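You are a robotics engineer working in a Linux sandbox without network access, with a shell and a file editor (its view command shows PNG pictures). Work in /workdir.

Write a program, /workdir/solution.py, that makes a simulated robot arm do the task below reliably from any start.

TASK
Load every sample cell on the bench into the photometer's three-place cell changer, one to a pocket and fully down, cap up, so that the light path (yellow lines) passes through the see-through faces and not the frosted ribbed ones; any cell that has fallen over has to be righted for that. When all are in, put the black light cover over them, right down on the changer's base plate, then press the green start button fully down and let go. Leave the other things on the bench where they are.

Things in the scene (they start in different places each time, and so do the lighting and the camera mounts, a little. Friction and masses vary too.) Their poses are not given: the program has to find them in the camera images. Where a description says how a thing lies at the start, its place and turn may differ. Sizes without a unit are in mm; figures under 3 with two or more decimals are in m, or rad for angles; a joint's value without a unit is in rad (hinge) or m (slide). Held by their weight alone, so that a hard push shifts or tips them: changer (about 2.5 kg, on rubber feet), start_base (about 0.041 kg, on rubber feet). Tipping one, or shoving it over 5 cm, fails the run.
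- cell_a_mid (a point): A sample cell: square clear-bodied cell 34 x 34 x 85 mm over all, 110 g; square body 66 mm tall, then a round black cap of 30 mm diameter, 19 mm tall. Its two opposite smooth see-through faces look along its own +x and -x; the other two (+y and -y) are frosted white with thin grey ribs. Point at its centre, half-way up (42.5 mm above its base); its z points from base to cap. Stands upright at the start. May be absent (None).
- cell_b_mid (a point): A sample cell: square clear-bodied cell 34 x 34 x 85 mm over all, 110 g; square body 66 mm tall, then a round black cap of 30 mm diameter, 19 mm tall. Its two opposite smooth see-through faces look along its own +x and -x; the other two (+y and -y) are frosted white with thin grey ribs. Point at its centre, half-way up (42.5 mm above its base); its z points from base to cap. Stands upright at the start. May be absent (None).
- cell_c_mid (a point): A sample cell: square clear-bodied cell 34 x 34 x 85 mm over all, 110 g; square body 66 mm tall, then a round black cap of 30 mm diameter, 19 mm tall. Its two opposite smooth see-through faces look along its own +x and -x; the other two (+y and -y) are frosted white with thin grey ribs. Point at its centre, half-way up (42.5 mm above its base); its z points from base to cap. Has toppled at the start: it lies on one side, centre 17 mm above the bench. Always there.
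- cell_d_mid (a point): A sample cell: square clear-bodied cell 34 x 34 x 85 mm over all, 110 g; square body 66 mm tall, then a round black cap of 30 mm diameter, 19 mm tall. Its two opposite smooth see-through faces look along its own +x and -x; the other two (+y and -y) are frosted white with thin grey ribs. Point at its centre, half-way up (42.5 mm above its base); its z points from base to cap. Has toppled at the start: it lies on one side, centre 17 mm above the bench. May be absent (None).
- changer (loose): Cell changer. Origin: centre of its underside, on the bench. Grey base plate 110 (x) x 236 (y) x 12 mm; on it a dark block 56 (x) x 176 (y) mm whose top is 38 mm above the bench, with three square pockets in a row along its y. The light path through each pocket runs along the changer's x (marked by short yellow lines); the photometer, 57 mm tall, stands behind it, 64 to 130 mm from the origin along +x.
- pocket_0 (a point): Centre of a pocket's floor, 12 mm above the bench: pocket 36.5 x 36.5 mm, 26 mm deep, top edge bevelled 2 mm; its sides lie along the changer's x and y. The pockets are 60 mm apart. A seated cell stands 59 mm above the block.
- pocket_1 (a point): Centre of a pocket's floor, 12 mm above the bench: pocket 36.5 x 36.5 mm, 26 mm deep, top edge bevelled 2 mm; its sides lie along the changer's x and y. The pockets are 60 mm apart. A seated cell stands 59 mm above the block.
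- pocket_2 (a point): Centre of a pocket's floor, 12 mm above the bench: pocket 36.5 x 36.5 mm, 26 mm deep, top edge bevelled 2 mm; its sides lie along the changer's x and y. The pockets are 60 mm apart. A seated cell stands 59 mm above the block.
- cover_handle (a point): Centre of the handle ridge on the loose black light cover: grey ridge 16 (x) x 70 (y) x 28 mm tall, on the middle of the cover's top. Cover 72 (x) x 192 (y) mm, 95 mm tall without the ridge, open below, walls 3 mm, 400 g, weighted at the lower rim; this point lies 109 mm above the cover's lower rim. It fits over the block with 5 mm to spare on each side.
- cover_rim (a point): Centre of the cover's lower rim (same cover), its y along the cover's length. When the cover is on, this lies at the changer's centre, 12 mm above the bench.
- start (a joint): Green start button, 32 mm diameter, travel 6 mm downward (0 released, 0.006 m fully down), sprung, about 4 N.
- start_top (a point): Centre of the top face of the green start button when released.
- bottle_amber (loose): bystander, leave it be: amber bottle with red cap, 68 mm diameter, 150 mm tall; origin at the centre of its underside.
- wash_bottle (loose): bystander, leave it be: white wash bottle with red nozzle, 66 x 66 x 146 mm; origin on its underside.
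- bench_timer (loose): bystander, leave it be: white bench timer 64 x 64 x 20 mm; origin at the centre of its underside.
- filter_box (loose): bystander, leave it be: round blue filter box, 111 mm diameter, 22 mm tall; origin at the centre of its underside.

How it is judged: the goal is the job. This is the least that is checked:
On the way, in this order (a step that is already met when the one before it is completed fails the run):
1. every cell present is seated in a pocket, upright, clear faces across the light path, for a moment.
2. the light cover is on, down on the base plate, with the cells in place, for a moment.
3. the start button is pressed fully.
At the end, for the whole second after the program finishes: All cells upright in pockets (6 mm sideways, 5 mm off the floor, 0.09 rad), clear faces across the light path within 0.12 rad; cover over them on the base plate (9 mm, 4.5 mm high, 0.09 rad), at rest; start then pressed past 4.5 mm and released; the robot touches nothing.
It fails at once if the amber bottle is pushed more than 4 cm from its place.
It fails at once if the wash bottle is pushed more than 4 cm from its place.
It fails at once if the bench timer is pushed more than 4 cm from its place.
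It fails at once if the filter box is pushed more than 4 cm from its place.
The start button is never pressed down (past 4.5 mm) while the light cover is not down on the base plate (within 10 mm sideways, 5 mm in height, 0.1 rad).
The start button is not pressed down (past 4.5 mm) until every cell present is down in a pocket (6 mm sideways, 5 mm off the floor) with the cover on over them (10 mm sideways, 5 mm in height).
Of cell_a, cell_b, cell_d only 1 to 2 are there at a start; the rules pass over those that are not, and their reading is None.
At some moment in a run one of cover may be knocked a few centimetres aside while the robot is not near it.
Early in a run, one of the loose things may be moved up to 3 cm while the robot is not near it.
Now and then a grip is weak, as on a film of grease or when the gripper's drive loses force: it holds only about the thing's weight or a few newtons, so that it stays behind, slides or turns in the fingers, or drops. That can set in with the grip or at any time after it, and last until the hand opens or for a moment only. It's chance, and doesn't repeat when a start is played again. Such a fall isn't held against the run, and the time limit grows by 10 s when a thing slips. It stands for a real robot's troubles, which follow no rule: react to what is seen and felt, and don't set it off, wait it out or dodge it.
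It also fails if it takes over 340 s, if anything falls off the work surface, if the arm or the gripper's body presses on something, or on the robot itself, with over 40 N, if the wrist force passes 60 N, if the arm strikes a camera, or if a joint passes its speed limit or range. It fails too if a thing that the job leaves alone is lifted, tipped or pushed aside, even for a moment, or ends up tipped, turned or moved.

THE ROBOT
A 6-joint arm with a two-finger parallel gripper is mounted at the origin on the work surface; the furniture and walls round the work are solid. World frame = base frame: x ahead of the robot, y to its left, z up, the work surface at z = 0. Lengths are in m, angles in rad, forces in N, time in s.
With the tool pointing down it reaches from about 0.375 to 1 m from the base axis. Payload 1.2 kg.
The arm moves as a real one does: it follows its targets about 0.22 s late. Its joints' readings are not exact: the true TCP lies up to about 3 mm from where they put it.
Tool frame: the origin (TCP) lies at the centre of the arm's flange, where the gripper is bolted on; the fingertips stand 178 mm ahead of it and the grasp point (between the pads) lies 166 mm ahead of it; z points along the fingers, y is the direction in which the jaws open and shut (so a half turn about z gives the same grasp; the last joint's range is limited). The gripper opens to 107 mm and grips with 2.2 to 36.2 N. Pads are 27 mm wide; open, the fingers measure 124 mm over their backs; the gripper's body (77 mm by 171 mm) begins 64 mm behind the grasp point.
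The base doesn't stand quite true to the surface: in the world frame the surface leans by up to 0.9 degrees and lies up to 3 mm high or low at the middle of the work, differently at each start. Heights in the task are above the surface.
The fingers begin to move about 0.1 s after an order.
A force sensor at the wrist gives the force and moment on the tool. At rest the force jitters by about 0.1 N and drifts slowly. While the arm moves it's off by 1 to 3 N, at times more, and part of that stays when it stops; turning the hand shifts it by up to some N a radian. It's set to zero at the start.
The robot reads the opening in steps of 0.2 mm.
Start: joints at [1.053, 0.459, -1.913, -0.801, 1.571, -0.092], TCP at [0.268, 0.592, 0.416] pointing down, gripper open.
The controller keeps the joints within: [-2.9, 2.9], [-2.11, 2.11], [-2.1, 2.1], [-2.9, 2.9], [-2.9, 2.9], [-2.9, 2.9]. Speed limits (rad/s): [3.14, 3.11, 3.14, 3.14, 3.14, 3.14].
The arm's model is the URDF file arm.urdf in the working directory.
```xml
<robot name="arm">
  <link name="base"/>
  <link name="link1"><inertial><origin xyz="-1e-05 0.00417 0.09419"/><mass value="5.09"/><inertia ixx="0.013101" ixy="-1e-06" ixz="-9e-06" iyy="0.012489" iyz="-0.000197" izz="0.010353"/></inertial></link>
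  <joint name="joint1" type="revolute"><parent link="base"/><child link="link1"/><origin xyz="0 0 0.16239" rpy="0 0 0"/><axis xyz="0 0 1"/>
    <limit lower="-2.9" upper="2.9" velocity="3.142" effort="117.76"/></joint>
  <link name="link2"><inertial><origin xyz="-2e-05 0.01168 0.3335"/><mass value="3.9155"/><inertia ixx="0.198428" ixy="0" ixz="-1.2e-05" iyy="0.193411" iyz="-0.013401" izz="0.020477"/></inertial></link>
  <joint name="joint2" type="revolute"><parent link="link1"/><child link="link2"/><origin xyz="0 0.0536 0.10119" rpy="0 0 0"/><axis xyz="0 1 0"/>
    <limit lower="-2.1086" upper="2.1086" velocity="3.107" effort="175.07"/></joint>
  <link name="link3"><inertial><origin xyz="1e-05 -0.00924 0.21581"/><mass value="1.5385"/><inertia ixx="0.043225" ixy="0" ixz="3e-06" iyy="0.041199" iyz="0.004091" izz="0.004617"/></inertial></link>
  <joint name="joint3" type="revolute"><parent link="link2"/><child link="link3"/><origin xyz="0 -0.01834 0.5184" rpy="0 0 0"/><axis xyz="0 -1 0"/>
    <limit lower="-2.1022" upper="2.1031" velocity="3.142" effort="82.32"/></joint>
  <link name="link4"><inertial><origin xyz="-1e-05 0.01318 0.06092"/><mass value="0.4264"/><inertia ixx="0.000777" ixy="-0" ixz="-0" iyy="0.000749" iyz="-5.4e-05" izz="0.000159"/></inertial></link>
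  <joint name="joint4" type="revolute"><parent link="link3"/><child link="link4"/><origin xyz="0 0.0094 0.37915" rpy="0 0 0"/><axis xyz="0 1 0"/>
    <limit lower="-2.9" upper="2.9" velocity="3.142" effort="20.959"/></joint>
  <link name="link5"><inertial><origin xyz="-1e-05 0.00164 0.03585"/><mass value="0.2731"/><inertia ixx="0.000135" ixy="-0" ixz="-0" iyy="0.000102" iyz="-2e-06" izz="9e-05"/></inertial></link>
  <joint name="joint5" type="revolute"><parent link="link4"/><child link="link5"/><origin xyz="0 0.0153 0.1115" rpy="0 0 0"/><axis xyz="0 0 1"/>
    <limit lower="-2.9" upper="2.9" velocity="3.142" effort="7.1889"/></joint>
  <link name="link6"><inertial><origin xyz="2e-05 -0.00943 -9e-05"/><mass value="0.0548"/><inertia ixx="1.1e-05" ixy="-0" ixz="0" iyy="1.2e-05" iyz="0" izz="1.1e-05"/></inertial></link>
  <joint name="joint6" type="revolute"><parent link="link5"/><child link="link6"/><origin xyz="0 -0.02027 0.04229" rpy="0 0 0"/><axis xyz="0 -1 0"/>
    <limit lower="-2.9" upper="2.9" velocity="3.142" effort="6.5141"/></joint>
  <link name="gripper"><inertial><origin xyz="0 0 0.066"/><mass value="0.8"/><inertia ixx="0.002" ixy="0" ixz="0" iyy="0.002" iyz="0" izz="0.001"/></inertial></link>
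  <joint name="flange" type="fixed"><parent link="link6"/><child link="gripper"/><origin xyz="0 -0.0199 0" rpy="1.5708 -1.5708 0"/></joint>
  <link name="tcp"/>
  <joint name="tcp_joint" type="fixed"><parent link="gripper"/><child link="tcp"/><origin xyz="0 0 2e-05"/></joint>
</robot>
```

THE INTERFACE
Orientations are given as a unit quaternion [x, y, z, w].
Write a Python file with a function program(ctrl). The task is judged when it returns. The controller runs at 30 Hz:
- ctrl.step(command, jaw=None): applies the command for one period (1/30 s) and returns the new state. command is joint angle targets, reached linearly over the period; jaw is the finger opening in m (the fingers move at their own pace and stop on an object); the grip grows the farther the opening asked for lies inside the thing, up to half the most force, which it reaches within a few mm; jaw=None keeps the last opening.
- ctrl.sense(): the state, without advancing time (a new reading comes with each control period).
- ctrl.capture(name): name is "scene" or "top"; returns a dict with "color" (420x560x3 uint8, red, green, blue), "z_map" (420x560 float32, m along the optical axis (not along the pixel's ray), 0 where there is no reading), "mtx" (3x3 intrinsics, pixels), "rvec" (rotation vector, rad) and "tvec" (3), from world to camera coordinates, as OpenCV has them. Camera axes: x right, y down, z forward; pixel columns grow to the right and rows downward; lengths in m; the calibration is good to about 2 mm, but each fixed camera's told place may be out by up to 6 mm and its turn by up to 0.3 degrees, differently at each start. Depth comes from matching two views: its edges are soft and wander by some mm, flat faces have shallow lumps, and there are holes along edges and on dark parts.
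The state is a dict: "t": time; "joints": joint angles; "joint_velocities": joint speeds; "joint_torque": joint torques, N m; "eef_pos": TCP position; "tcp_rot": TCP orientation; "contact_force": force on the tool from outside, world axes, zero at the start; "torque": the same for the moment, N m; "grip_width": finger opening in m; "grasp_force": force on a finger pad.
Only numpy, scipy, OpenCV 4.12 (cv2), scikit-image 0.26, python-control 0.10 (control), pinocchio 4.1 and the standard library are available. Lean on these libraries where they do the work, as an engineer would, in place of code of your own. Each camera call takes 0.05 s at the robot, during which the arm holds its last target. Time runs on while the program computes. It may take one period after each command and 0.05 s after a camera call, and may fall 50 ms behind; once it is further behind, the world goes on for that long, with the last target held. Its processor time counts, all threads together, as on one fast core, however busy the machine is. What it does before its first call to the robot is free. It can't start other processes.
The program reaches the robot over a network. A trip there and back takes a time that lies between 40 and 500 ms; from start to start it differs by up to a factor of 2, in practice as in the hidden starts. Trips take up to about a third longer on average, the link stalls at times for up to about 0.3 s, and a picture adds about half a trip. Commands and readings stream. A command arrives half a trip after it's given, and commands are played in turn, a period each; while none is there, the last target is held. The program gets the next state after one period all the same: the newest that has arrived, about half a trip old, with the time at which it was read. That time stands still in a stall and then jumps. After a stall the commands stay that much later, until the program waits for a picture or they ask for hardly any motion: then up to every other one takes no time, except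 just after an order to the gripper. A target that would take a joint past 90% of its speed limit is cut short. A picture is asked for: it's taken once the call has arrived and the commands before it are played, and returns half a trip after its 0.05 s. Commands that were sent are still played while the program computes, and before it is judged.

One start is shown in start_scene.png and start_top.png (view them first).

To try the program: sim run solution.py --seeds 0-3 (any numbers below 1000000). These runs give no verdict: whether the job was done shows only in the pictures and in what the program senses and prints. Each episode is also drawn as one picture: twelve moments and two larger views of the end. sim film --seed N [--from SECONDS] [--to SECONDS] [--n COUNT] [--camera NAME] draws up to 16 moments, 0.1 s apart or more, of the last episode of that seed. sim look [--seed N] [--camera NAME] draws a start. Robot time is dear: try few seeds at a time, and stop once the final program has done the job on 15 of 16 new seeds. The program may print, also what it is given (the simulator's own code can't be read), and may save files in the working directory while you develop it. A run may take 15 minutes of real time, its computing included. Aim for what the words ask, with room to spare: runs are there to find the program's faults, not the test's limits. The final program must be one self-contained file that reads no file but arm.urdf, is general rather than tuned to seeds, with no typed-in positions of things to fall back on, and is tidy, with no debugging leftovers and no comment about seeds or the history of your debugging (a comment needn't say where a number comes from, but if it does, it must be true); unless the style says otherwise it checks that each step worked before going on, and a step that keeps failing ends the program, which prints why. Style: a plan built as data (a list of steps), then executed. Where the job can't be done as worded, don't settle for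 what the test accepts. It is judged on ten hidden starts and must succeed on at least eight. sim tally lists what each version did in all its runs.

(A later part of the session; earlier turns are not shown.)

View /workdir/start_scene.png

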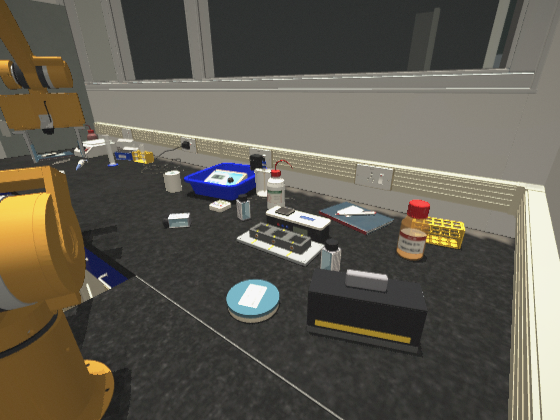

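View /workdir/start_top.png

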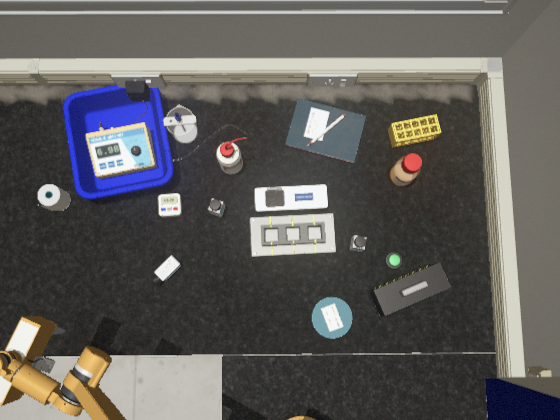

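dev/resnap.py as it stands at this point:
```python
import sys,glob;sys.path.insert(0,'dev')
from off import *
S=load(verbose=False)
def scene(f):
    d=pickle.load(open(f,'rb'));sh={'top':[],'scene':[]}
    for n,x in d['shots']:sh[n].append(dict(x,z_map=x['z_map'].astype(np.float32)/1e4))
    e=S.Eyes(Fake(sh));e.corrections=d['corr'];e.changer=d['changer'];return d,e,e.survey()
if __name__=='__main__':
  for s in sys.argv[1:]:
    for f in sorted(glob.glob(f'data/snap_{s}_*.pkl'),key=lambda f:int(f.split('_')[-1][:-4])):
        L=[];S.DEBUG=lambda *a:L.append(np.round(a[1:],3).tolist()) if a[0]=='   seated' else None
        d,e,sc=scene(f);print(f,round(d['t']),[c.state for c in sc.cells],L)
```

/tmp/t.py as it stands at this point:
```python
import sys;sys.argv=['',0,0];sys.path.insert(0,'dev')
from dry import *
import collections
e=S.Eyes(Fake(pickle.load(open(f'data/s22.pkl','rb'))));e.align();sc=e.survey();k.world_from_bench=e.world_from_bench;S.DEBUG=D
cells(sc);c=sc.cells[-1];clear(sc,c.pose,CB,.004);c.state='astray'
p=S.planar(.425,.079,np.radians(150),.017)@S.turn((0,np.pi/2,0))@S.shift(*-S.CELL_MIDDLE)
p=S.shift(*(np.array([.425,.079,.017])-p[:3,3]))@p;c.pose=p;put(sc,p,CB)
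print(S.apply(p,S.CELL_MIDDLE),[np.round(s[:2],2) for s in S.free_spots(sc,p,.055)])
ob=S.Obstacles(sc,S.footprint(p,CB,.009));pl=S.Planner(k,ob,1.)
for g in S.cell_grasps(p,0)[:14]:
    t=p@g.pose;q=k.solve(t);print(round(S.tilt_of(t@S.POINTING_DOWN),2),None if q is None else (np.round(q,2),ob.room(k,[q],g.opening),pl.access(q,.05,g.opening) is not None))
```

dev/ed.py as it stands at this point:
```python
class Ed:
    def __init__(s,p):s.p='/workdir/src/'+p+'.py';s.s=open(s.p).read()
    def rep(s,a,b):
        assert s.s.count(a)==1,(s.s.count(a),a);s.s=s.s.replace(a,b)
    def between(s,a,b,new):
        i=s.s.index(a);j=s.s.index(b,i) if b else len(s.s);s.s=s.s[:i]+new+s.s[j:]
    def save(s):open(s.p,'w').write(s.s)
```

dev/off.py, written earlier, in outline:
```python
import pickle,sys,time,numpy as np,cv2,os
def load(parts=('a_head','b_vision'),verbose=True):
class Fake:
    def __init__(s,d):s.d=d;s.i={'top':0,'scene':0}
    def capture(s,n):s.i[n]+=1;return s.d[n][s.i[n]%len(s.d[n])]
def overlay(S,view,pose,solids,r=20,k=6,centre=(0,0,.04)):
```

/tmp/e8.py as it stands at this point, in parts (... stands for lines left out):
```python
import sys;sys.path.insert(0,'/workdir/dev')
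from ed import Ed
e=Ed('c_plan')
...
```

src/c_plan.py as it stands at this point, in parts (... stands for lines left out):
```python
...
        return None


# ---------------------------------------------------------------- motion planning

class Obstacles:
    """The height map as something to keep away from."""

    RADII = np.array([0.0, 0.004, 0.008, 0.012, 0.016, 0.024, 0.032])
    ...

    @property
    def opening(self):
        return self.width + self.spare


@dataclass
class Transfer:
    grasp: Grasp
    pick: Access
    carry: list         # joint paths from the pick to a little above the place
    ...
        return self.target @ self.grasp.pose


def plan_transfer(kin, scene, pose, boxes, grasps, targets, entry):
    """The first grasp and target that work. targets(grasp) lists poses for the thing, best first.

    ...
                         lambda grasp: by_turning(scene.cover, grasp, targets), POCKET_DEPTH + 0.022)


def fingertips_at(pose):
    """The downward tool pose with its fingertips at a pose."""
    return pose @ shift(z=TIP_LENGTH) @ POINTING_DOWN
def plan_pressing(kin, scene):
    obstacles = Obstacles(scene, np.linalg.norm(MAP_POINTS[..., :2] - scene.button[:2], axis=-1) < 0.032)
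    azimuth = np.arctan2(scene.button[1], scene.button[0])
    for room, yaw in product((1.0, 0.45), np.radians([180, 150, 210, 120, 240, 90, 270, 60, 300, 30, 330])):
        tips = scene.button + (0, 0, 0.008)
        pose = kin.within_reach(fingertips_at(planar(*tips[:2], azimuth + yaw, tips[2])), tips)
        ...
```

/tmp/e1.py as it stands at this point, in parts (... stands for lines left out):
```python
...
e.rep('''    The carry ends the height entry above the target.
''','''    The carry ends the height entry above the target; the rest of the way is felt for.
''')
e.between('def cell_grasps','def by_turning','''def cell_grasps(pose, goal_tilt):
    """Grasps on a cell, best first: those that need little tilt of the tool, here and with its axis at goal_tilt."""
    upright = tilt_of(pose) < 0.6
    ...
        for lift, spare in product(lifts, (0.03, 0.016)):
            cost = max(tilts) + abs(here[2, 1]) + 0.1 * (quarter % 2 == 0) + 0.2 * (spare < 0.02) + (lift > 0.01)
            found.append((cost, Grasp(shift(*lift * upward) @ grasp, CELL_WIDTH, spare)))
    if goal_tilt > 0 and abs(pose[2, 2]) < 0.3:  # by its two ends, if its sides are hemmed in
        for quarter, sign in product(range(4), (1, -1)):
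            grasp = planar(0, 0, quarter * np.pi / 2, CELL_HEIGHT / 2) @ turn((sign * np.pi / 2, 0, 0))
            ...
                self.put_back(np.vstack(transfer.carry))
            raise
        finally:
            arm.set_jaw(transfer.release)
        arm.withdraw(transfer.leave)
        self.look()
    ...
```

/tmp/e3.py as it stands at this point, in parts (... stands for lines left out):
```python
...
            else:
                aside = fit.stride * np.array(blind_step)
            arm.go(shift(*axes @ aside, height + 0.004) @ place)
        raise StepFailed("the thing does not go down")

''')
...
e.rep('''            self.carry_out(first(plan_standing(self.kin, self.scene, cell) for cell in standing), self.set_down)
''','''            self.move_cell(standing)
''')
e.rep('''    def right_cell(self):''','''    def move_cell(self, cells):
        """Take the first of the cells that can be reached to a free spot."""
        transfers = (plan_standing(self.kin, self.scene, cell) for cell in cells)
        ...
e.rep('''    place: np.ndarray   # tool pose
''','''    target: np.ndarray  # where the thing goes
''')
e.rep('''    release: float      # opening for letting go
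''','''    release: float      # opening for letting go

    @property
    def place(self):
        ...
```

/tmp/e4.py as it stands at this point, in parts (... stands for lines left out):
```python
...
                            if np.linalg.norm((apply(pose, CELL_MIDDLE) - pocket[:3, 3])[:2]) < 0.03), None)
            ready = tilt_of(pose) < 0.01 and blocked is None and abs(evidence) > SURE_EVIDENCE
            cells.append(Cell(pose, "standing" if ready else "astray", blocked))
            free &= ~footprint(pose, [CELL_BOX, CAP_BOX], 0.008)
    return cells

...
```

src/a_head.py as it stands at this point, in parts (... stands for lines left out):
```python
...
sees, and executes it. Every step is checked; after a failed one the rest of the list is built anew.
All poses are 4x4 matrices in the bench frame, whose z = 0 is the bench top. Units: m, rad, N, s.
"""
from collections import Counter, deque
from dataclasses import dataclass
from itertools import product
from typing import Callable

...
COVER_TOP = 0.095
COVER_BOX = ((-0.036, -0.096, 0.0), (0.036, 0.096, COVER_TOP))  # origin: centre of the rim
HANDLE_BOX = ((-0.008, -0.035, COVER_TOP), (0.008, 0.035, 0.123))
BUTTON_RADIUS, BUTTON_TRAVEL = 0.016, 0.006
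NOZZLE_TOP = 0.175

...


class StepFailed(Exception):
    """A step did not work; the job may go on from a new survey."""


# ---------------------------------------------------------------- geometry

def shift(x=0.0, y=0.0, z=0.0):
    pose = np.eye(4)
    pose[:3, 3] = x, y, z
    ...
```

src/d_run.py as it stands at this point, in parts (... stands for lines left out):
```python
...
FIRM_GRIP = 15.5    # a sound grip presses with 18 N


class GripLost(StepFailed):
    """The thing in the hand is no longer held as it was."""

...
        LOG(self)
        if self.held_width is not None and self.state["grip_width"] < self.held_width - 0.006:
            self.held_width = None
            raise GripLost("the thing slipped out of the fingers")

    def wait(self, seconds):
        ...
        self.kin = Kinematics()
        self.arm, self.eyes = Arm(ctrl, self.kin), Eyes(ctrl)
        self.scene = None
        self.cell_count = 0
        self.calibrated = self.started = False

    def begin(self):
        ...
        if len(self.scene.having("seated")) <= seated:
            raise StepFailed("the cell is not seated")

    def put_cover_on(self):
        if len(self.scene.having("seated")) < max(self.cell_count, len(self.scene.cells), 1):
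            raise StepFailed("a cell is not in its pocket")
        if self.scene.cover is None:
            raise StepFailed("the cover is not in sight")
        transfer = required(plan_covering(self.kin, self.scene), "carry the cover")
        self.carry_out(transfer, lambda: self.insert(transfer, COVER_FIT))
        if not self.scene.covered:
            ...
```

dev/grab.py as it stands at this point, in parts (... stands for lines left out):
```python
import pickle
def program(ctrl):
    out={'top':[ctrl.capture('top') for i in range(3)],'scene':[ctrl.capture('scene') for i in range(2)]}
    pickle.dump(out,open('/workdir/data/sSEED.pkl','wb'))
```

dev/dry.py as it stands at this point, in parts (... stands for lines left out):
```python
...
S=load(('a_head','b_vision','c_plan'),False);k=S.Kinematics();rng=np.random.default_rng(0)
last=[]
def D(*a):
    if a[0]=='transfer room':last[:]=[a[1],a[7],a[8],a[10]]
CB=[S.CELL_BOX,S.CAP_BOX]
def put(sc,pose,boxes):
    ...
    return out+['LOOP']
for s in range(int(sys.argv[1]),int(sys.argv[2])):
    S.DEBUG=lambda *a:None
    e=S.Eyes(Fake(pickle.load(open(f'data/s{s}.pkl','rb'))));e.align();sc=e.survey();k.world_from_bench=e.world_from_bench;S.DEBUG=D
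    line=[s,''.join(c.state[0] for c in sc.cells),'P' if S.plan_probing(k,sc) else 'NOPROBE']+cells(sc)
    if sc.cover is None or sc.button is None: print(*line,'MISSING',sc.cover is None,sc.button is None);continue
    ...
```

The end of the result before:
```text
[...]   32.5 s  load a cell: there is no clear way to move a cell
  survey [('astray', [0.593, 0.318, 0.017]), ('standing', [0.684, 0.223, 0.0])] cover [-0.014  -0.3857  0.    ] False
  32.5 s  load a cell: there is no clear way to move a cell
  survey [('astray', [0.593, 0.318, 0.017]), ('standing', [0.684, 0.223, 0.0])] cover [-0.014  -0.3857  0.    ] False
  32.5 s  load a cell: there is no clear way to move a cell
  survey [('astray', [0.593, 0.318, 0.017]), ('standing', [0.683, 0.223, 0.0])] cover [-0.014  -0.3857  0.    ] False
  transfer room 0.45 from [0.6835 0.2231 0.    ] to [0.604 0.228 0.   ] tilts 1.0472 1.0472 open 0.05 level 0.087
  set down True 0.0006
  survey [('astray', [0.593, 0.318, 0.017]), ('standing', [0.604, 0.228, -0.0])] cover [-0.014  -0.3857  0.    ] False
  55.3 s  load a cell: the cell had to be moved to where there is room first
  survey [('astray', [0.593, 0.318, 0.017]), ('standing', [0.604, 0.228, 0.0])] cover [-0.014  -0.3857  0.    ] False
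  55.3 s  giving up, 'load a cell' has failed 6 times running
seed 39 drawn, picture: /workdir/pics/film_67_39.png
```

```bash
cd /workdir; cat > /tmp/t.py <<'E'
import sys;sys.path.insert(0,'dev')
from resnap import *
ims=[]
for f in('data/snap_39_3.pkl','data/snap_24_8.pkl'):
    d,e,sc=scene(f)
    ims+=[cv2.resize(e.top.color[100:300,150:450,::-1].astype(np.uint8),(900,600)),cv2.resize(cv2.applyColorMap(np.clip(sc.heights[::-1,::-1][40:175,90:292]*1400+20,0,255).astype(np.uint8),cv2.COLORMAP_TURBO),(900,600),interpolation=0)]
cv2.imwrite('pics/c.png',tiles(ims,2))
E
python3 /tmp/t.py
```

View /workdir/pics/c.png

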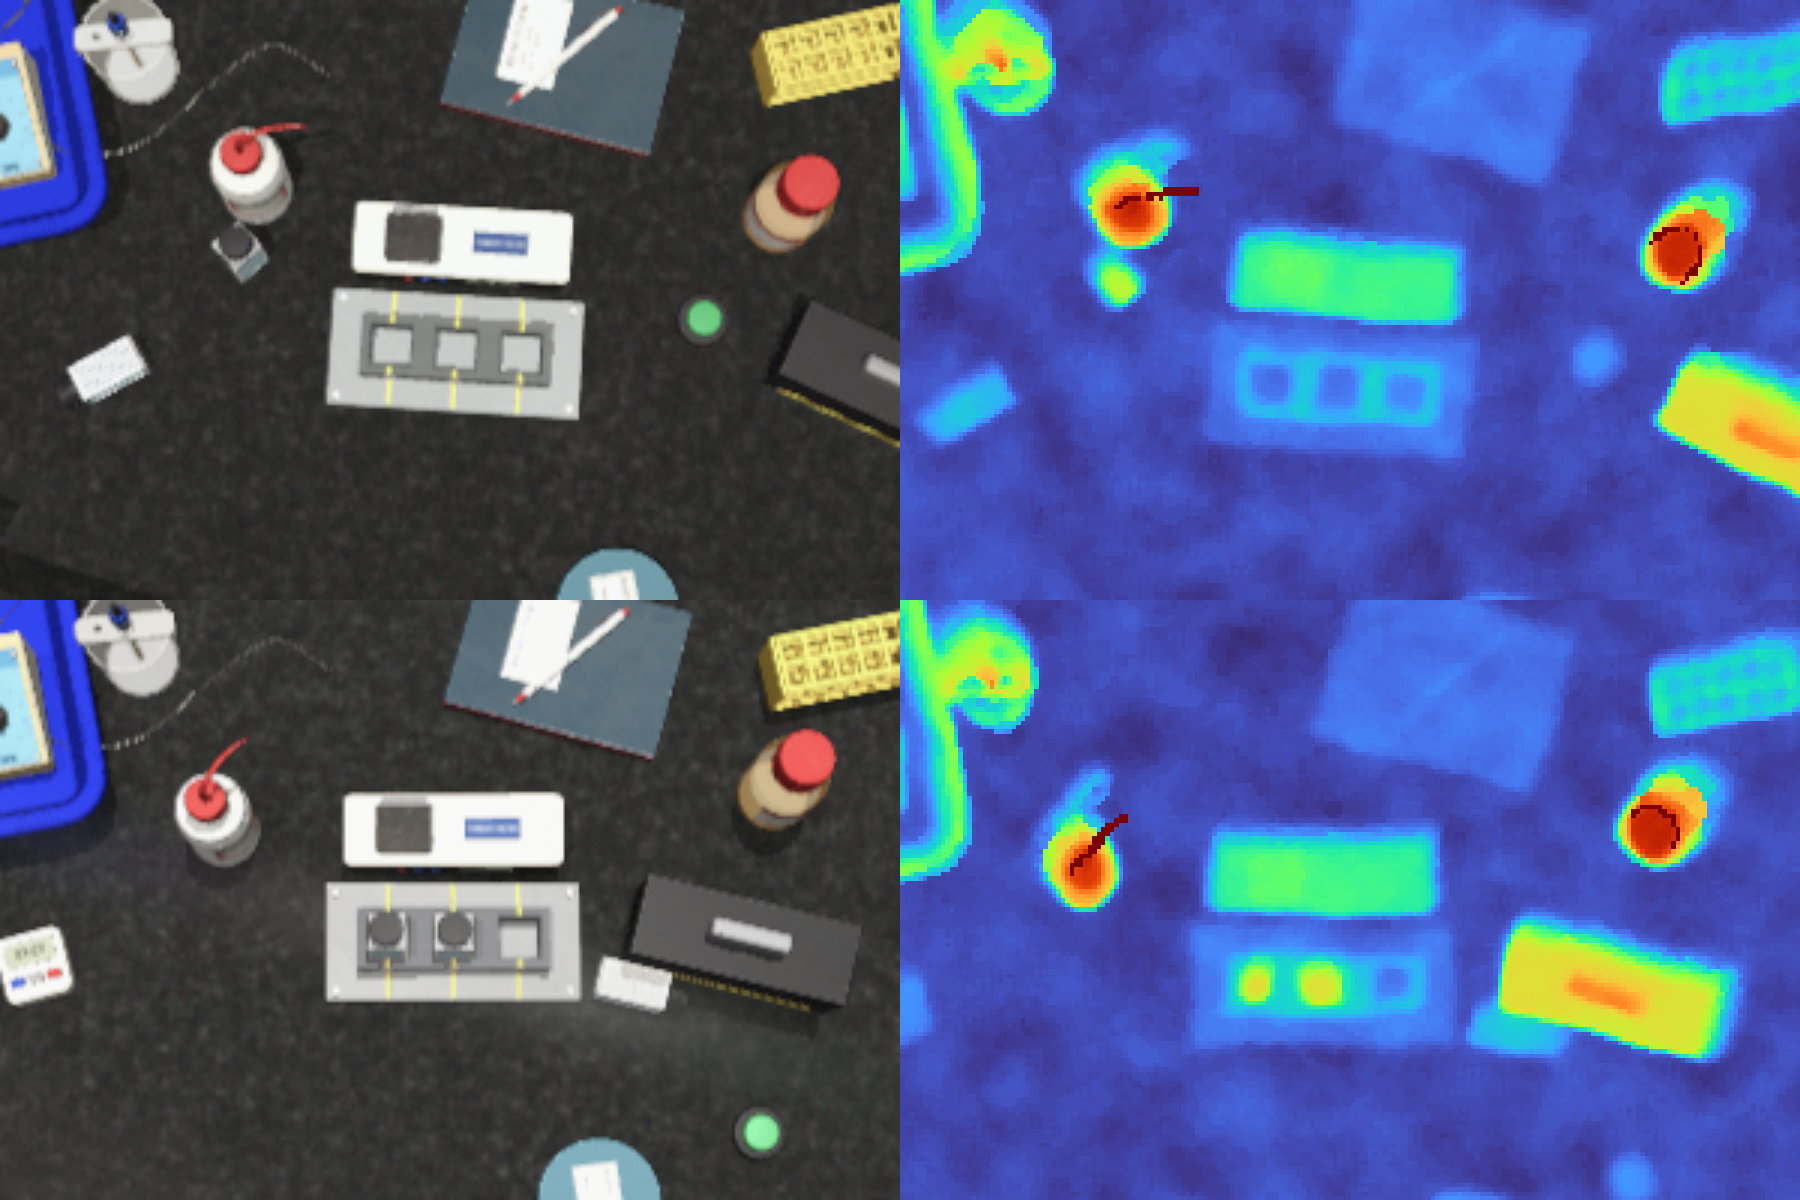

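```bash
cd /workdir; export OPENBLAS_NUM_THREADS=1; cat > /tmp/e10.py <<'E'
import sys;sys.path.insert(0,'/workdir/dev')
from ed import Ed
e=Ed('c_plan')
e.between('def plan_transfer','def cell_grasps','''def plan_transfer(kin, scene, room, pose, boxes, grasps, targets, entry):
    """The first grasp and target that work, or None. targets is a list of (cost, pose of the thing).

    The carry ends the height entry above the target; the rest of the way is felt for.
    """
    planner = Planner(kin, Obstacles(scene, footprint(pose, boxes, 0.009)), room)
    shape = np.vstack([box_points(box, 0.018) for box in boxes])
    targets = sorted(targets, key=lambda t: t[0] + np.linalg.norm(pin.log3(t[1][:3, :3] @ pose[:3, :3].T)))

    def access(thing, grasp, opening, near=None):
        tool = thing @ grasp.pose
        rise = apply(thing, shape)[:, 2].max() - tool[2, 3] + 0.04
        return planner.access(kin.solve(tool, near), rise, opening)

    for grasp in grasps:
        pick = access(pose, grasp, grasp.opening)
        if pick is None:
            continue
        downward = (target for _, target in targets
                    if (target @ grasp.pose)[2, 2] < -0.1 and abs((target @ grasp.pose)[2, 1]) < 0.1)
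        for target in islice((target for target in downward if access(target, grasp, grasp.release)), 8):
            carry = planner.route(pick.rise[0], shift(z=entry) @ target @ grasp.pose, 0.035, grasp.width,
                                  local(grasp.pose, shape), local(grasp.pose, np.zeros(3)))
            leave = carry and access(target, grasp, grasp.release, carry[-1][-1])
            if leave:
                DEBUG("transfer room", room, "from", pose[:3, 3], "to", target[:3, 3], "tilts", tilt_of(pose @ grasp.pose @ POINTING_DOWN), tilt_of(target @ grasp.pose @ POINTING_DOWN), "open", grasp.opening, "q", pick.rise[0], leave.rise[0], "level", kin.tool(carry[1][0])[2, 3])
                return Transfer(grasp, pick, carry, target, leave)
    return None


''')
e.rep('''    release: float      # opening for letting go
''','')
e.rep('''        return self.width + self.spare
''','''        return self.width + self.spare

    @property
    def release(self):
        return self.width + min(self.spare, 0.022)
''')
e.rep('''    if goal_tilt > 0 and abs(pose[2, 2]) < 0.3:  # by''','''    if goal_tilt == 0 and tilt_of(pose) < 0.2:  # by its round cap, from any side and with the hand higher up
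        for yaw, pitch in product(np.arange(16) * np.pi / 8, (0, 0.3, -0.3, 0.6, -0.6)):
            grasp = planar(0, 0, yaw, CELL_BODY + 0.015 + 0.01 * abs(pitch)) @ turn((0, pitch, 0)) @ POINTING_DOWN
            found.append((0.7 + abs(pitch), Grasp(grasp, 2 * CAP_RADIUS, 0.02)))
    if goal_tilt > 0 and abs(pose[2, 2]) < 0.3:  # by''')
e.between('def by_turning','def fingertips_at','''def plan_standing(kin, scene, room, cell):
    """Put a cell upright on a free spot."""
    targets = [(0.3 * rank, planar(*spot[:2], yaw)) for rank, spot in enumerate(free_spots(scene, cell.pose, 0.055))
               for yaw in np.arange(12) * np.pi / 6]
    return plan_transfer(kin, scene, room, cell.pose, CELL_BOXES, cell_grasps(cell.pose, 0.0), targets, 0.028)


def plan_laying(kin, scene, room, cell):
    """Lay a cell down where it is easy to right: cap to the arm's left, so that the leaning hand clears the forearm."""
    flat = shift(z=CELL_WIDTH / 2) @ turn((0, np.pi / 2, 0)) @ shift(*-CELL_MIDDLE)
    spots = free_spots(scene, cell.pose, 0.1) or free_spots(scene, cell.pose, 0.06)
    targets = [(0.3 * rank, planar(x, y, np.arctan2(y, x) + heading) @ flat @ turn((0, 0, quarter * np.pi / 2)))
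               for rank, (x, y, _) in enumerate(spots) for heading in (1.6, 2.1) for quarter in range(4)]
    return plan_transfer(kin, scene, room, cell.pose, CELL_BOXES, cell_grasps(cell.pose, np.pi / 2), targets, 0.028)


def plan_loading(kin, scene, room, cell):
    taken = [other.pocket for other in scene.cells]
    pockets = [scene.changer @ shift(0, y, PLATE_TOP) for number, y in enumerate(POCKET_YS) if number not in taken]
    targets = [(10 * np.linalg.norm(pocket[:3, 3] - cell.pose[:3, 3]), pocket @ turn((0, 0, yaw)))
               for pocket in pockets for yaw in (0, np.pi)]
    grasps = [grasp for grasp in cell_grasps(cell.pose, 0.0) if grasp.width == CELL_WIDTH and grasp.pose[2, 2] < -0.8]
    return plan_transfer(kin, scene, room, cell.pose, CELL_BOXES, grasps, targets, POCKET_DEPTH + 0.022)


# The handle is best held by its long sides; held by its ends, the tool can lean outward for more reach.
COVER_GRASPS = [
    Grasp(planar(0, 0, yaw, COVER_TOP + 0.017 + 0.012 * abs(pitch)) @ turn((0, pitch, 0)) @ POINTING_DOWN, width, 0.03)
    for width, yaws in ((0.016, (np.pi / 2, -np.pi / 2)), (0.07, (0, np.pi)))
    for pitch in (0, 0.2, -0.2, 0.4, -0.4, 0.6, -0.6) for yaw in yaws]


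def plan_covering(kin, scene, room):
    targets = [(0, scene.changer @ planar(0, 0, yaw, PLATE_TOP)) for yaw in (0, np.pi)]
    return plan_transfer(kin, scene, room, scene.cover, COVER_BOXES, COVER_GRASPS, targets, POCKET_DEPTH + 0.022)


def plan_clearing(kin, scene, room, cell):
    """Move the cover away from a cell that it hems in."""
    def gap(cover):
        return box_distance(COVER_BOX, local(cover, apply(cell.pose, CELL_MIDDLE)))

    if scene.cover is None or gap(scene.cover) > 0.09:
        return None
    own = footprint(scene.cover, COVER_BOXES, 0.02) & ~footprint(cell.pose, CELL_BOXES)
    busy = ((np.abs(scene.heights) > 0.01) & ~own) | (changer_heights(scene.changer, MAP_POINTS) > 0)
    targets = []
    for dx, dy in product(np.arange(-0.24, 0.13, 0.03), np.arange(-0.15, 0.16, 0.03)):
        x, y = scene.cover[:2, 3] + (dx, dy)
        for yaw in yaw_of(scene.cover) + np.array([0, 0.5, -0.5]):
            target = planar(x, y, yaw)
            if 0.4 < np.hypot(x, y) < 0.68 and x > 0.3 and gap(target) > 0.11:
                if not busy[footprint(target, [COVER_BOX], 0.016)].any():
                    targets.append((10 * np.hypot(dx, dy), target))
    return plan_transfer(kin, scene, room, scene.cover, COVER_BOXES, COVER_GRASPS, targets, 0.028)


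''')
e.s=e.s.replace('[CELL_BOX, CAP_BOX]','CELL_BOXES').replace('product((1.0, 0.45), np.radians','product(ROOMS, np.radians')
e.rep('''class Obstacles:
''','''ROOMS = ROOMY, TIGHT = 1.0, 0.5     # shares of the wanted room round the arm to plan with


class Obstacles:
''')
e.rep('# ---------------------------------------------------------------- motion planning\n','# ---------------------------------------------------------------- motion planning\n')
e.save()
e=Ed('b_vision');e.s=e.s.replace('[CELL_BOX, CAP_BOX]','CELL_BOXES');e.save()
e=Ed('a_head');e.rep('import product','import islice, product');e.rep('BUTTON_RADIUS, BUTTON_TRAVEL','CELL_BOXES, COVER_BOXES = (CELL_BOX, CAP_BOX), (COVER_BOX, HANDLE_BOX)\nBUTTON_RADIUS, BUTTON_TRAVEL')
e.rep('''go on from a new survey."""
''','''go on from a new survey."""


class Detour(StepFailed):
    """A step had to move something first, and is still to be done."""
''');e.save()
e=Ed('d_run')
e.rep('transfer.release','transfer.grasp.release')
e.between('class GripLost','class Arm','');e.rep('raise GripLost(','raise StepFailed(')
e.between('    def move_cell','    def put_cover_on','''    def undisturbed(self, cells):
        """The cells that are not where the arm has put them, and so may be better off somewhere else."""
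        return [cell for cell in cells if all(np.linalg.norm(cell.pose[:3, 3] - spot) > 0.012 for spot in self.spots_used)]

    def first_possible(self, options):
        """The first (planning function, transfer) that works, out of options of (planning function, room, cells)."""
        for planning, room, cells in options:
            for cell in cells:
                transfer = planning(self.kin, self.scene, room, cell)
                if transfer:
                    return planning, transfer
        raise StepFailed("there is no clear way to take hold of a cell and move it")

    def move_aside(self, transfer):
        self.spots_used.append(transfer.target[:3, 3])
        self.carry_out(transfer, lambda: self.set_down(transfer.place))

    def right_cell(self):
        astray = self.scene.having("astray")
        options = [option for room in ROOMS
                   for option in ((plan_standing, room, astray), (plan_laying, room, self.undisturbed(astray)))]
        planning, transfer = self.first_possible(options + [(plan_laying, TIGHT, astray), (plan_clearing, TIGHT, astray)])
        self.move_aside(transfer)
        if planning is not plan_standing:
            raise Detour("had to make room first")
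        if len(self.scene.having("astray")) >= len(astray):
            raise StepFailed("the cell is not standing")

    def load_cell(self):
        standing, seated = self.scene.having("standing"), len(self.scene.having("seated"))
        options = [option for room in ROOMS
                   for option in ((plan_loading, room, standing), (plan_standing, room, self.undisturbed(standing)))]
        planning, transfer = self.first_possible(
            options + [(plan_standing, TIGHT, self.scene.having("astray") + standing), (plan_clearing, TIGHT, standing)])
        if planning is not plan_loading:
            self.move_aside(transfer)
            raise Detour("had to make room first")
        self.carry_out(transfer, lambda: self.insert(transfer, CELL_FIT))
        if len(self.scene.having("seated")) <= seated:
            raise StepFailed("the cell is not seated")

''')
e.rep('required(plan_covering(self.kin, self.scene), "carry','required(plan_covering(self.kin, self.scene, ROOMY) or plan_covering(self.kin, self.scene, TIGHT),\n                            "carry')
e.rep('        self.cell_count = 0\n','        self.cell_count, self.spots_used = 0, []\n')
e.between('def program','','''def program(ctrl):
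    job = Job(ctrl)
    plan, setbacks = make_plan(job), defaultdict(Counter)
    while plan:
        step = plan.pop(0)
        try:
            step.action()
            setbacks[step.name].clear()
            job.report(f"{step.name}: done")
        except StepFailed as reason:
            job.report(f"{step.name}: {reason}")
            if not isinstance(reason, Detour):
                job.recover()
            setbacks[step.name][type(reason)] += 1
            if max(setbacks[step.name].values()) == MOST_FAILURES:
                job.report(f"giving up on '{step.name}' after {MOST_FAILURES} tries: {reason}")
                return
            plan = []
        plan = plan or make_plan(job)
    job.report("the cells are loaded and covered, and start has been pressed")
''')
e.save()
e=Ed('a_head');e.rep('Counter, deque','Counter, defaultdict, deque');e.save()
E
python3 /tmp/e10.py; cat > dev/dry.py <<'E'
import sys,copy;sys.path.insert(0,'dev')
from off import *
from scipy import ndimage
S=load(('a_head','b_vision','c_plan','d_run'),False);k=S.Kinematics();rng=np.random.default_rng(1)
last=[]
def D(*a):
    if a[0]=='transfer room':last[:]=[a[1],a[7],a[8],a[10]]
CB=S.CELL_BOXES
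def put(sc,pose,boxes):
    for b in boxes:
        m=S.footprint(pose,[b]);sc.heights[m]=np.maximum(sc.heights[m],S.apply(pose,S.box_points(b,1))[:,2].max())
def clear(sc,pose,boxes,m=.009):
    f=S.footprint(pose,boxes,m);sc.heights[f]=S.changer_heights(sc.changer,S.MAP_POINTS)[f]
class Dry(S.Job):
    def __init__(s,sc):s.kin=k;s.scene=sc;s.spots_used=[];s.calibrated=True;s.started=False;s.cell_count=len(sc.cells);s.out=[]
    def carry_out(s,tr,pd):
        sc=s.scene;p=k.tool(tr.carry[0][0])@np.linalg.inv(tr.grasp.pose);t=tr.target;star='*' if last[0]<1 else ''
        if tr.grasp.width in(.016,.07):
            clear(sc,sc.cover,S.COVER_BOXES,.02)
            for c in sc.cells:put(sc,c.pose,CB)
            sc.cover=t;put(sc,t,S.COVER_BOXES);s.out.append(('C' if t[2,3]>.01 else 'clear')+star);return
        c=min(sc.cells,key=lambda c:np.linalg.norm(c.pose[:3,3]-p[:3,3]));clear(sc,c.pose,CB);c.pose=t;put(sc,t,CB);c.pocket=None
        c.state='astray' if t[2,2]<.9 else 'seated' if t[2,3]>.01 else 'standing'
        if c.state=='seated':c.pocket=int(np.argmin(np.abs(S.local(sc.changer,t[:3,3])[1]-np.array(S.POCKET_YS))))
        s.out.append({'astray':'lay','seated':'L','standing':'cap' if tr.grasp.width==.03 else 'S'}[c.state]+star)
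    def press_start(s):S.required(S.plan_pressing(k,s.scene),'press');s.started=True
    def run(s):
        t=time.process_time()
        for i in range(16):
            plan=S.make_plan(s)
            if not plan:break
            try:plan[0].action()
            except S.Detour:pass
            except S.StepFailed as x:s.out.append('STUCK:'+plan[0].name+str([np.round(c.pose[:3,3],2).tolist() for c in s.scene.cells if c.state!='seated']));break
        else:s.out.append('LOOP')
        t=time.process_time()-t
        return '-'.join(s.out)+('[%.0fs]'%t if t>4 else '')
def dup(sc):
    s=copy.copy(sc);s.heights=sc.heights.copy();s.cells=copy.deepcopy(sc.cells);return s
def shove(sc,pose,boxes,lo,hi,yaw,m):
    clear(sc,pose,boxes,m)
    for _ in range(30):
        a=rng.uniform(0,6.28);r=rng.uniform(lo,hi);p=S.shift(r*np.cos(a),r*np.sin(a))@S.turn((0,0,rng.uniform(-yaw,yaw)),pose[:3,3])@pose
        if sc.heights[S.footprint(p,boxes)].max()<.011:break
    else:p=pose
    put(sc,p,boxes);return p
if __name__=='__main__':
  for s in range(int(sys.argv[1]),int(sys.argv[2])):
    S.DEBUG=lambda *a:None
    e=S.Eyes(Fake(pickle.load(open(f'data/s{s}.pkl','rb'))));e.align();sc=e.survey();k.world_from_bench=e.world_from_bench;S.DEBUG=D
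    line=[s,'P' if S.plan_probing(k,sc) else 'NOPROBE',Dry(dup(sc)).run(),'|']
    for j in range(5):
        s2=dup(sc);s2.cover=shove(s2,s2.cover,S.COVER_BOXES,.03,.075,.4,.02)
        for c in s2.cells:c.pose=shove(s2,c.pose,CB,.01,.03,.2,.009)
        line.append(('' if S.plan_probing(k,s2) else 'NOPROBE')+Dry(s2).run())
    print(*line,flush=True)
E
for i in 0 12 24 36; do python3 dev/dry.py $i $((i+12)) > /tmp/dry$i.txt 2>&1 & done; wait; cat /tmp/dry{0,12,24,36}.txt | cut -c1-200
cat > /tmp/t.py <<'E'
import sys;sys.path.insert(0,'dev')
import resnap
from dry import *
import dry
resnap.S=S
for f in('data/snap_39_3.pkl','data/snap_24_8.pkl'):
    d,e,sc=resnap.scene(f);k.world_from_bench=d['wfb'];S.DEBUG=D;print(Dry(sc).run())
E
python3 /tmp/t.py
```

```text
0 P L-L-S-L-C | L-L-S-L-C L-L-S-L-C L-L-S-L-C L-L-S-L-C L-L-S-L-C
1 P L-S-L-C | L-S-L-C L-S-L-C L-S-L-C L-S-L-C L-S-L-C
2 P L-S-L-lay-S-L-C | L-lay-S-L-lay-S-L-C L-lay-S-L-lay-S-L-C L-S-L-lay-S-L-C L-lay-S-L-lay-S-L-C L-S-L-lay-S-L-C
3 P L-S-L-C | L-S-L-C L-S-L-C L-S-L-C L-S-L-C L-S-L-C
4 P L-S-L-S-L-C | L-S-L-S-L-C L-S-L-S-L-C L-S-L-S-L-C L-S-L-S-L-C L-S-L-S-L-C
5 P L-S-L-S-L-C | L-S-L-S-L-C L-L-S-L-C L-L-S-L-C L-L-S-L-C L-S-L-S-L-C
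6 P L-S-L-S-L-C | L-S-L-S-L-C L-S-L-lay-S-L-C L-S-L-S-L-C L-S-L-S-L-C L-S-L-S-L-C
7 P L-S-L-S-L-C | L-S-L-S-L-C L-S-L-S-L-C L-S-L-S-L-C L-S-L-S-L-C L-S-L-S-L-C
8 P L-L-S-L-C | L-L-S-L-C L-L-S-L-C L-L-S-L-C L-L-S-L-C L-L-lay-S-L-C
9 P L-S-L-S-L-C | L-S-L-lay-S-L-C L-S-L-S-L-C L-S-L-lay-S-L-C L-S-L-lay-S-L-C L-S-L-lay-S-L-C
10 P L-S-L-C | L-S-L-C L-S-L-C L-S-L-C L-S-L-C L-S-L-C
11 P L-S-L-S-L-C | NOPROBEL-S-L-S-L-C NOPROBEL-S-L-lay-S-L-C L-S-L-S-L-C L-S-L-S-L-C NOPROBEL-S-L-S-L-C
12 P L-S-L-S-L-C | L-S-L-lay-S-L-C L-S-L-S-L-C L-S-L-S-L-C L-S-L-lay-S-L-C L-S-L-S-L-C
13 P L-S-L-C | L-S-L-C L-S-L-C L-S-L-C L-S-L-C L-S-L-C
14 P S-L-S-L-C | S-L-S-L-C S-L-S-L-C S-L-S-L-C S-L-S-L-C S-L-STUCK:right a cell[[0.58, 0.45, 0.02]]
15 P L-S-L-C | L-S-L-C L-S-L-C L-S-L-C L-S-L-C L-S-L-C
16 P L-S-L-lay-S-L-C | L-S-L-lay-S-L-C L-S-L-lay-S-L-C L-S-L-lay-S-L-C L-S-L-lay-S-L-C L-S-L-lay-S-L-C
17 P L-S-L-C | L-S-L-C L-S-L-C L-S-L-C L-S-L-C L-S-L-C
18 P L-S-L-C | L-S-L-C L-S-L-C L-S-L-C L-S-L-C L-S-L-C
19 P L-S-L-C | L-S-L-C L-S-L-C L-S-L-C L-S-L-C L-S-L-C
20 P L-S-L-C* | L-S-L-C L-S-L-C L-S-L-C* L-S-L-C L-S-L-C
21 P L-S-L-C | L-S-L-C L-S-L-C L-S-L-C L-S-L-C L-S-L-C
22 P S-L-S-L-S-L-C | S-L-S-L-S-L-C S-L-S-L-S-L-C S-L-S-L-S-L-C S-L-S-L-S-L-C S-L-S-L-lay-S-L-C
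23 P S-L-S-L-C | S-L-S-L-C S-L-S-L-C S-L-S-L-C S-L-S-L-C S-L-S-L-C
24 P L-L-lay-S-L-C | L-L-lay-S-L-C L-L-S-L-C L-L-S-L-C L-L-lay-S-L-C L-L-lay-S-L-C
25 P L-S-L-S-L-C | L-S-L-S-L-C L-S-L-S-L-C L-S-L-S-L-C L-S-L-S-L-C L-S-L-S-L-C
26 P L-L-S-L-C | L-L-S-L-C L-L-S-L-C L-L-S-L-C L-L-S-L-C L-L-S-L-C
27 P L-S-L-lay-S-L-C | L-S-L-lay-S-L-C L-S-L-lay-S-L-C L-S-L-lay-S-L-C L-S-L-lay-S-L-C L-S-L-lay-S-L-C
28 P L-S-L-C | L-S-L-C L-S-L-C L-S-L-C L-S-L-C L-S-L-C
29 P L-L-S-L-C | L-L-S-L-C L-L-S-L-C L-L-S-L-C L-L-S-L-C L-L-S-L-C
30 P L-lay-S-L-C | L-lay-S-L-C L-S-L-C L-lay-S-L-C L-lay-S-L-C L-S-L-C
31 P L-S-L-S-L-C | L-S-L-S*-L-C L-S-L-S-L-C L-S-L-S-L-C L-S-L-S-L-C L-S-L-S-L-C
32 P L-S-L-lay-S-L-C | L-S-L-lay-S-L-C L-S-L-lay-S-L-C L-S-L-lay-S-L-C L-S-L-lay-S-L-C L-S-L-lay-S-L-C
33 P L-S-L-C | L-S-L-C L-S-L-C L-S-L-C L-S-L-C L-S-L-C
34 P S-L-S-L-C | S-L-S-L-C S-L-S-L-C S-L-lay-S-L-C S-L-S-L-C S-L-lay-S-L-C
35 P S-L-S-L-C | S-L-S-L-C S-L-S-L-C S-L-S-L-C S-L-S-L-C S-L-S-L-C
36 P L-S-L-S-L-C | L-S-L-S-L-C L-S-L-S-L-C L-S-L-S-L-C L-S-L-S-L-C L-S-L-S-L-C
37 P L-S-L-C | L-S-L-C L-S-L-C L-S-L-C L-S-L-C L-S-L-C
38 P L-S-L-S-L-C | L-S-L-S-L-C L-S-L-S-L-C L-S-L-S-L-C L-S-L-S-L-C L-S-L-S-L-C
39 P L-S-L-C | L-S-L-C L-S-L-C cap-L-S-L-C L-S-L-C L-S-L-C
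40 P L-L-lay-S-L-C | L-L-S-L-C L-L-lay-S-L-C L-L-S-L-C L-L-lay-S-L-C L-L-lay-S-L-C
41 P L-L-S-L-C | L-cap-L-S-L-C L-L-S-L-C L-L-S-L-C L-L-S-L-C L-L-S-L-C
42 P L-S-L-C | L-S-L-C L-S-L-C L-S-L-C L-S-L-C L-S-L-C
43 P L-L-S-L-C | L-L-S-L-C L-L-S-L-C L-L-S-L-C L-L-S-L-C L-L-S-L-C
44 P S-L-lay-S-L-C | S-L-lay-S-L-C S-L-S-L-C S-L-lay-S-L-C S-L-lay-S-L-C S-L-S*-L-C
45 P S-L-S-L-C | S-L-S-L-C S-L-S-L-C S-L-S-L-C S-L-S-L-C S-L-S-L-C
46 P L-L-S-L-C | L-L-S-L-C L-L-S-L-C L-L-S-L-C L-L-S-L-C L-L-S-L-C
47 P L-S-L-S-L-C | L-S-L-S-L-C L-S-L-S-L-C L-S-L-S-L-C L-S-L-lay-S-L-C L-S-L-lay-S-L-C
cap-L-S-L-C
clear*-S-L-C
```

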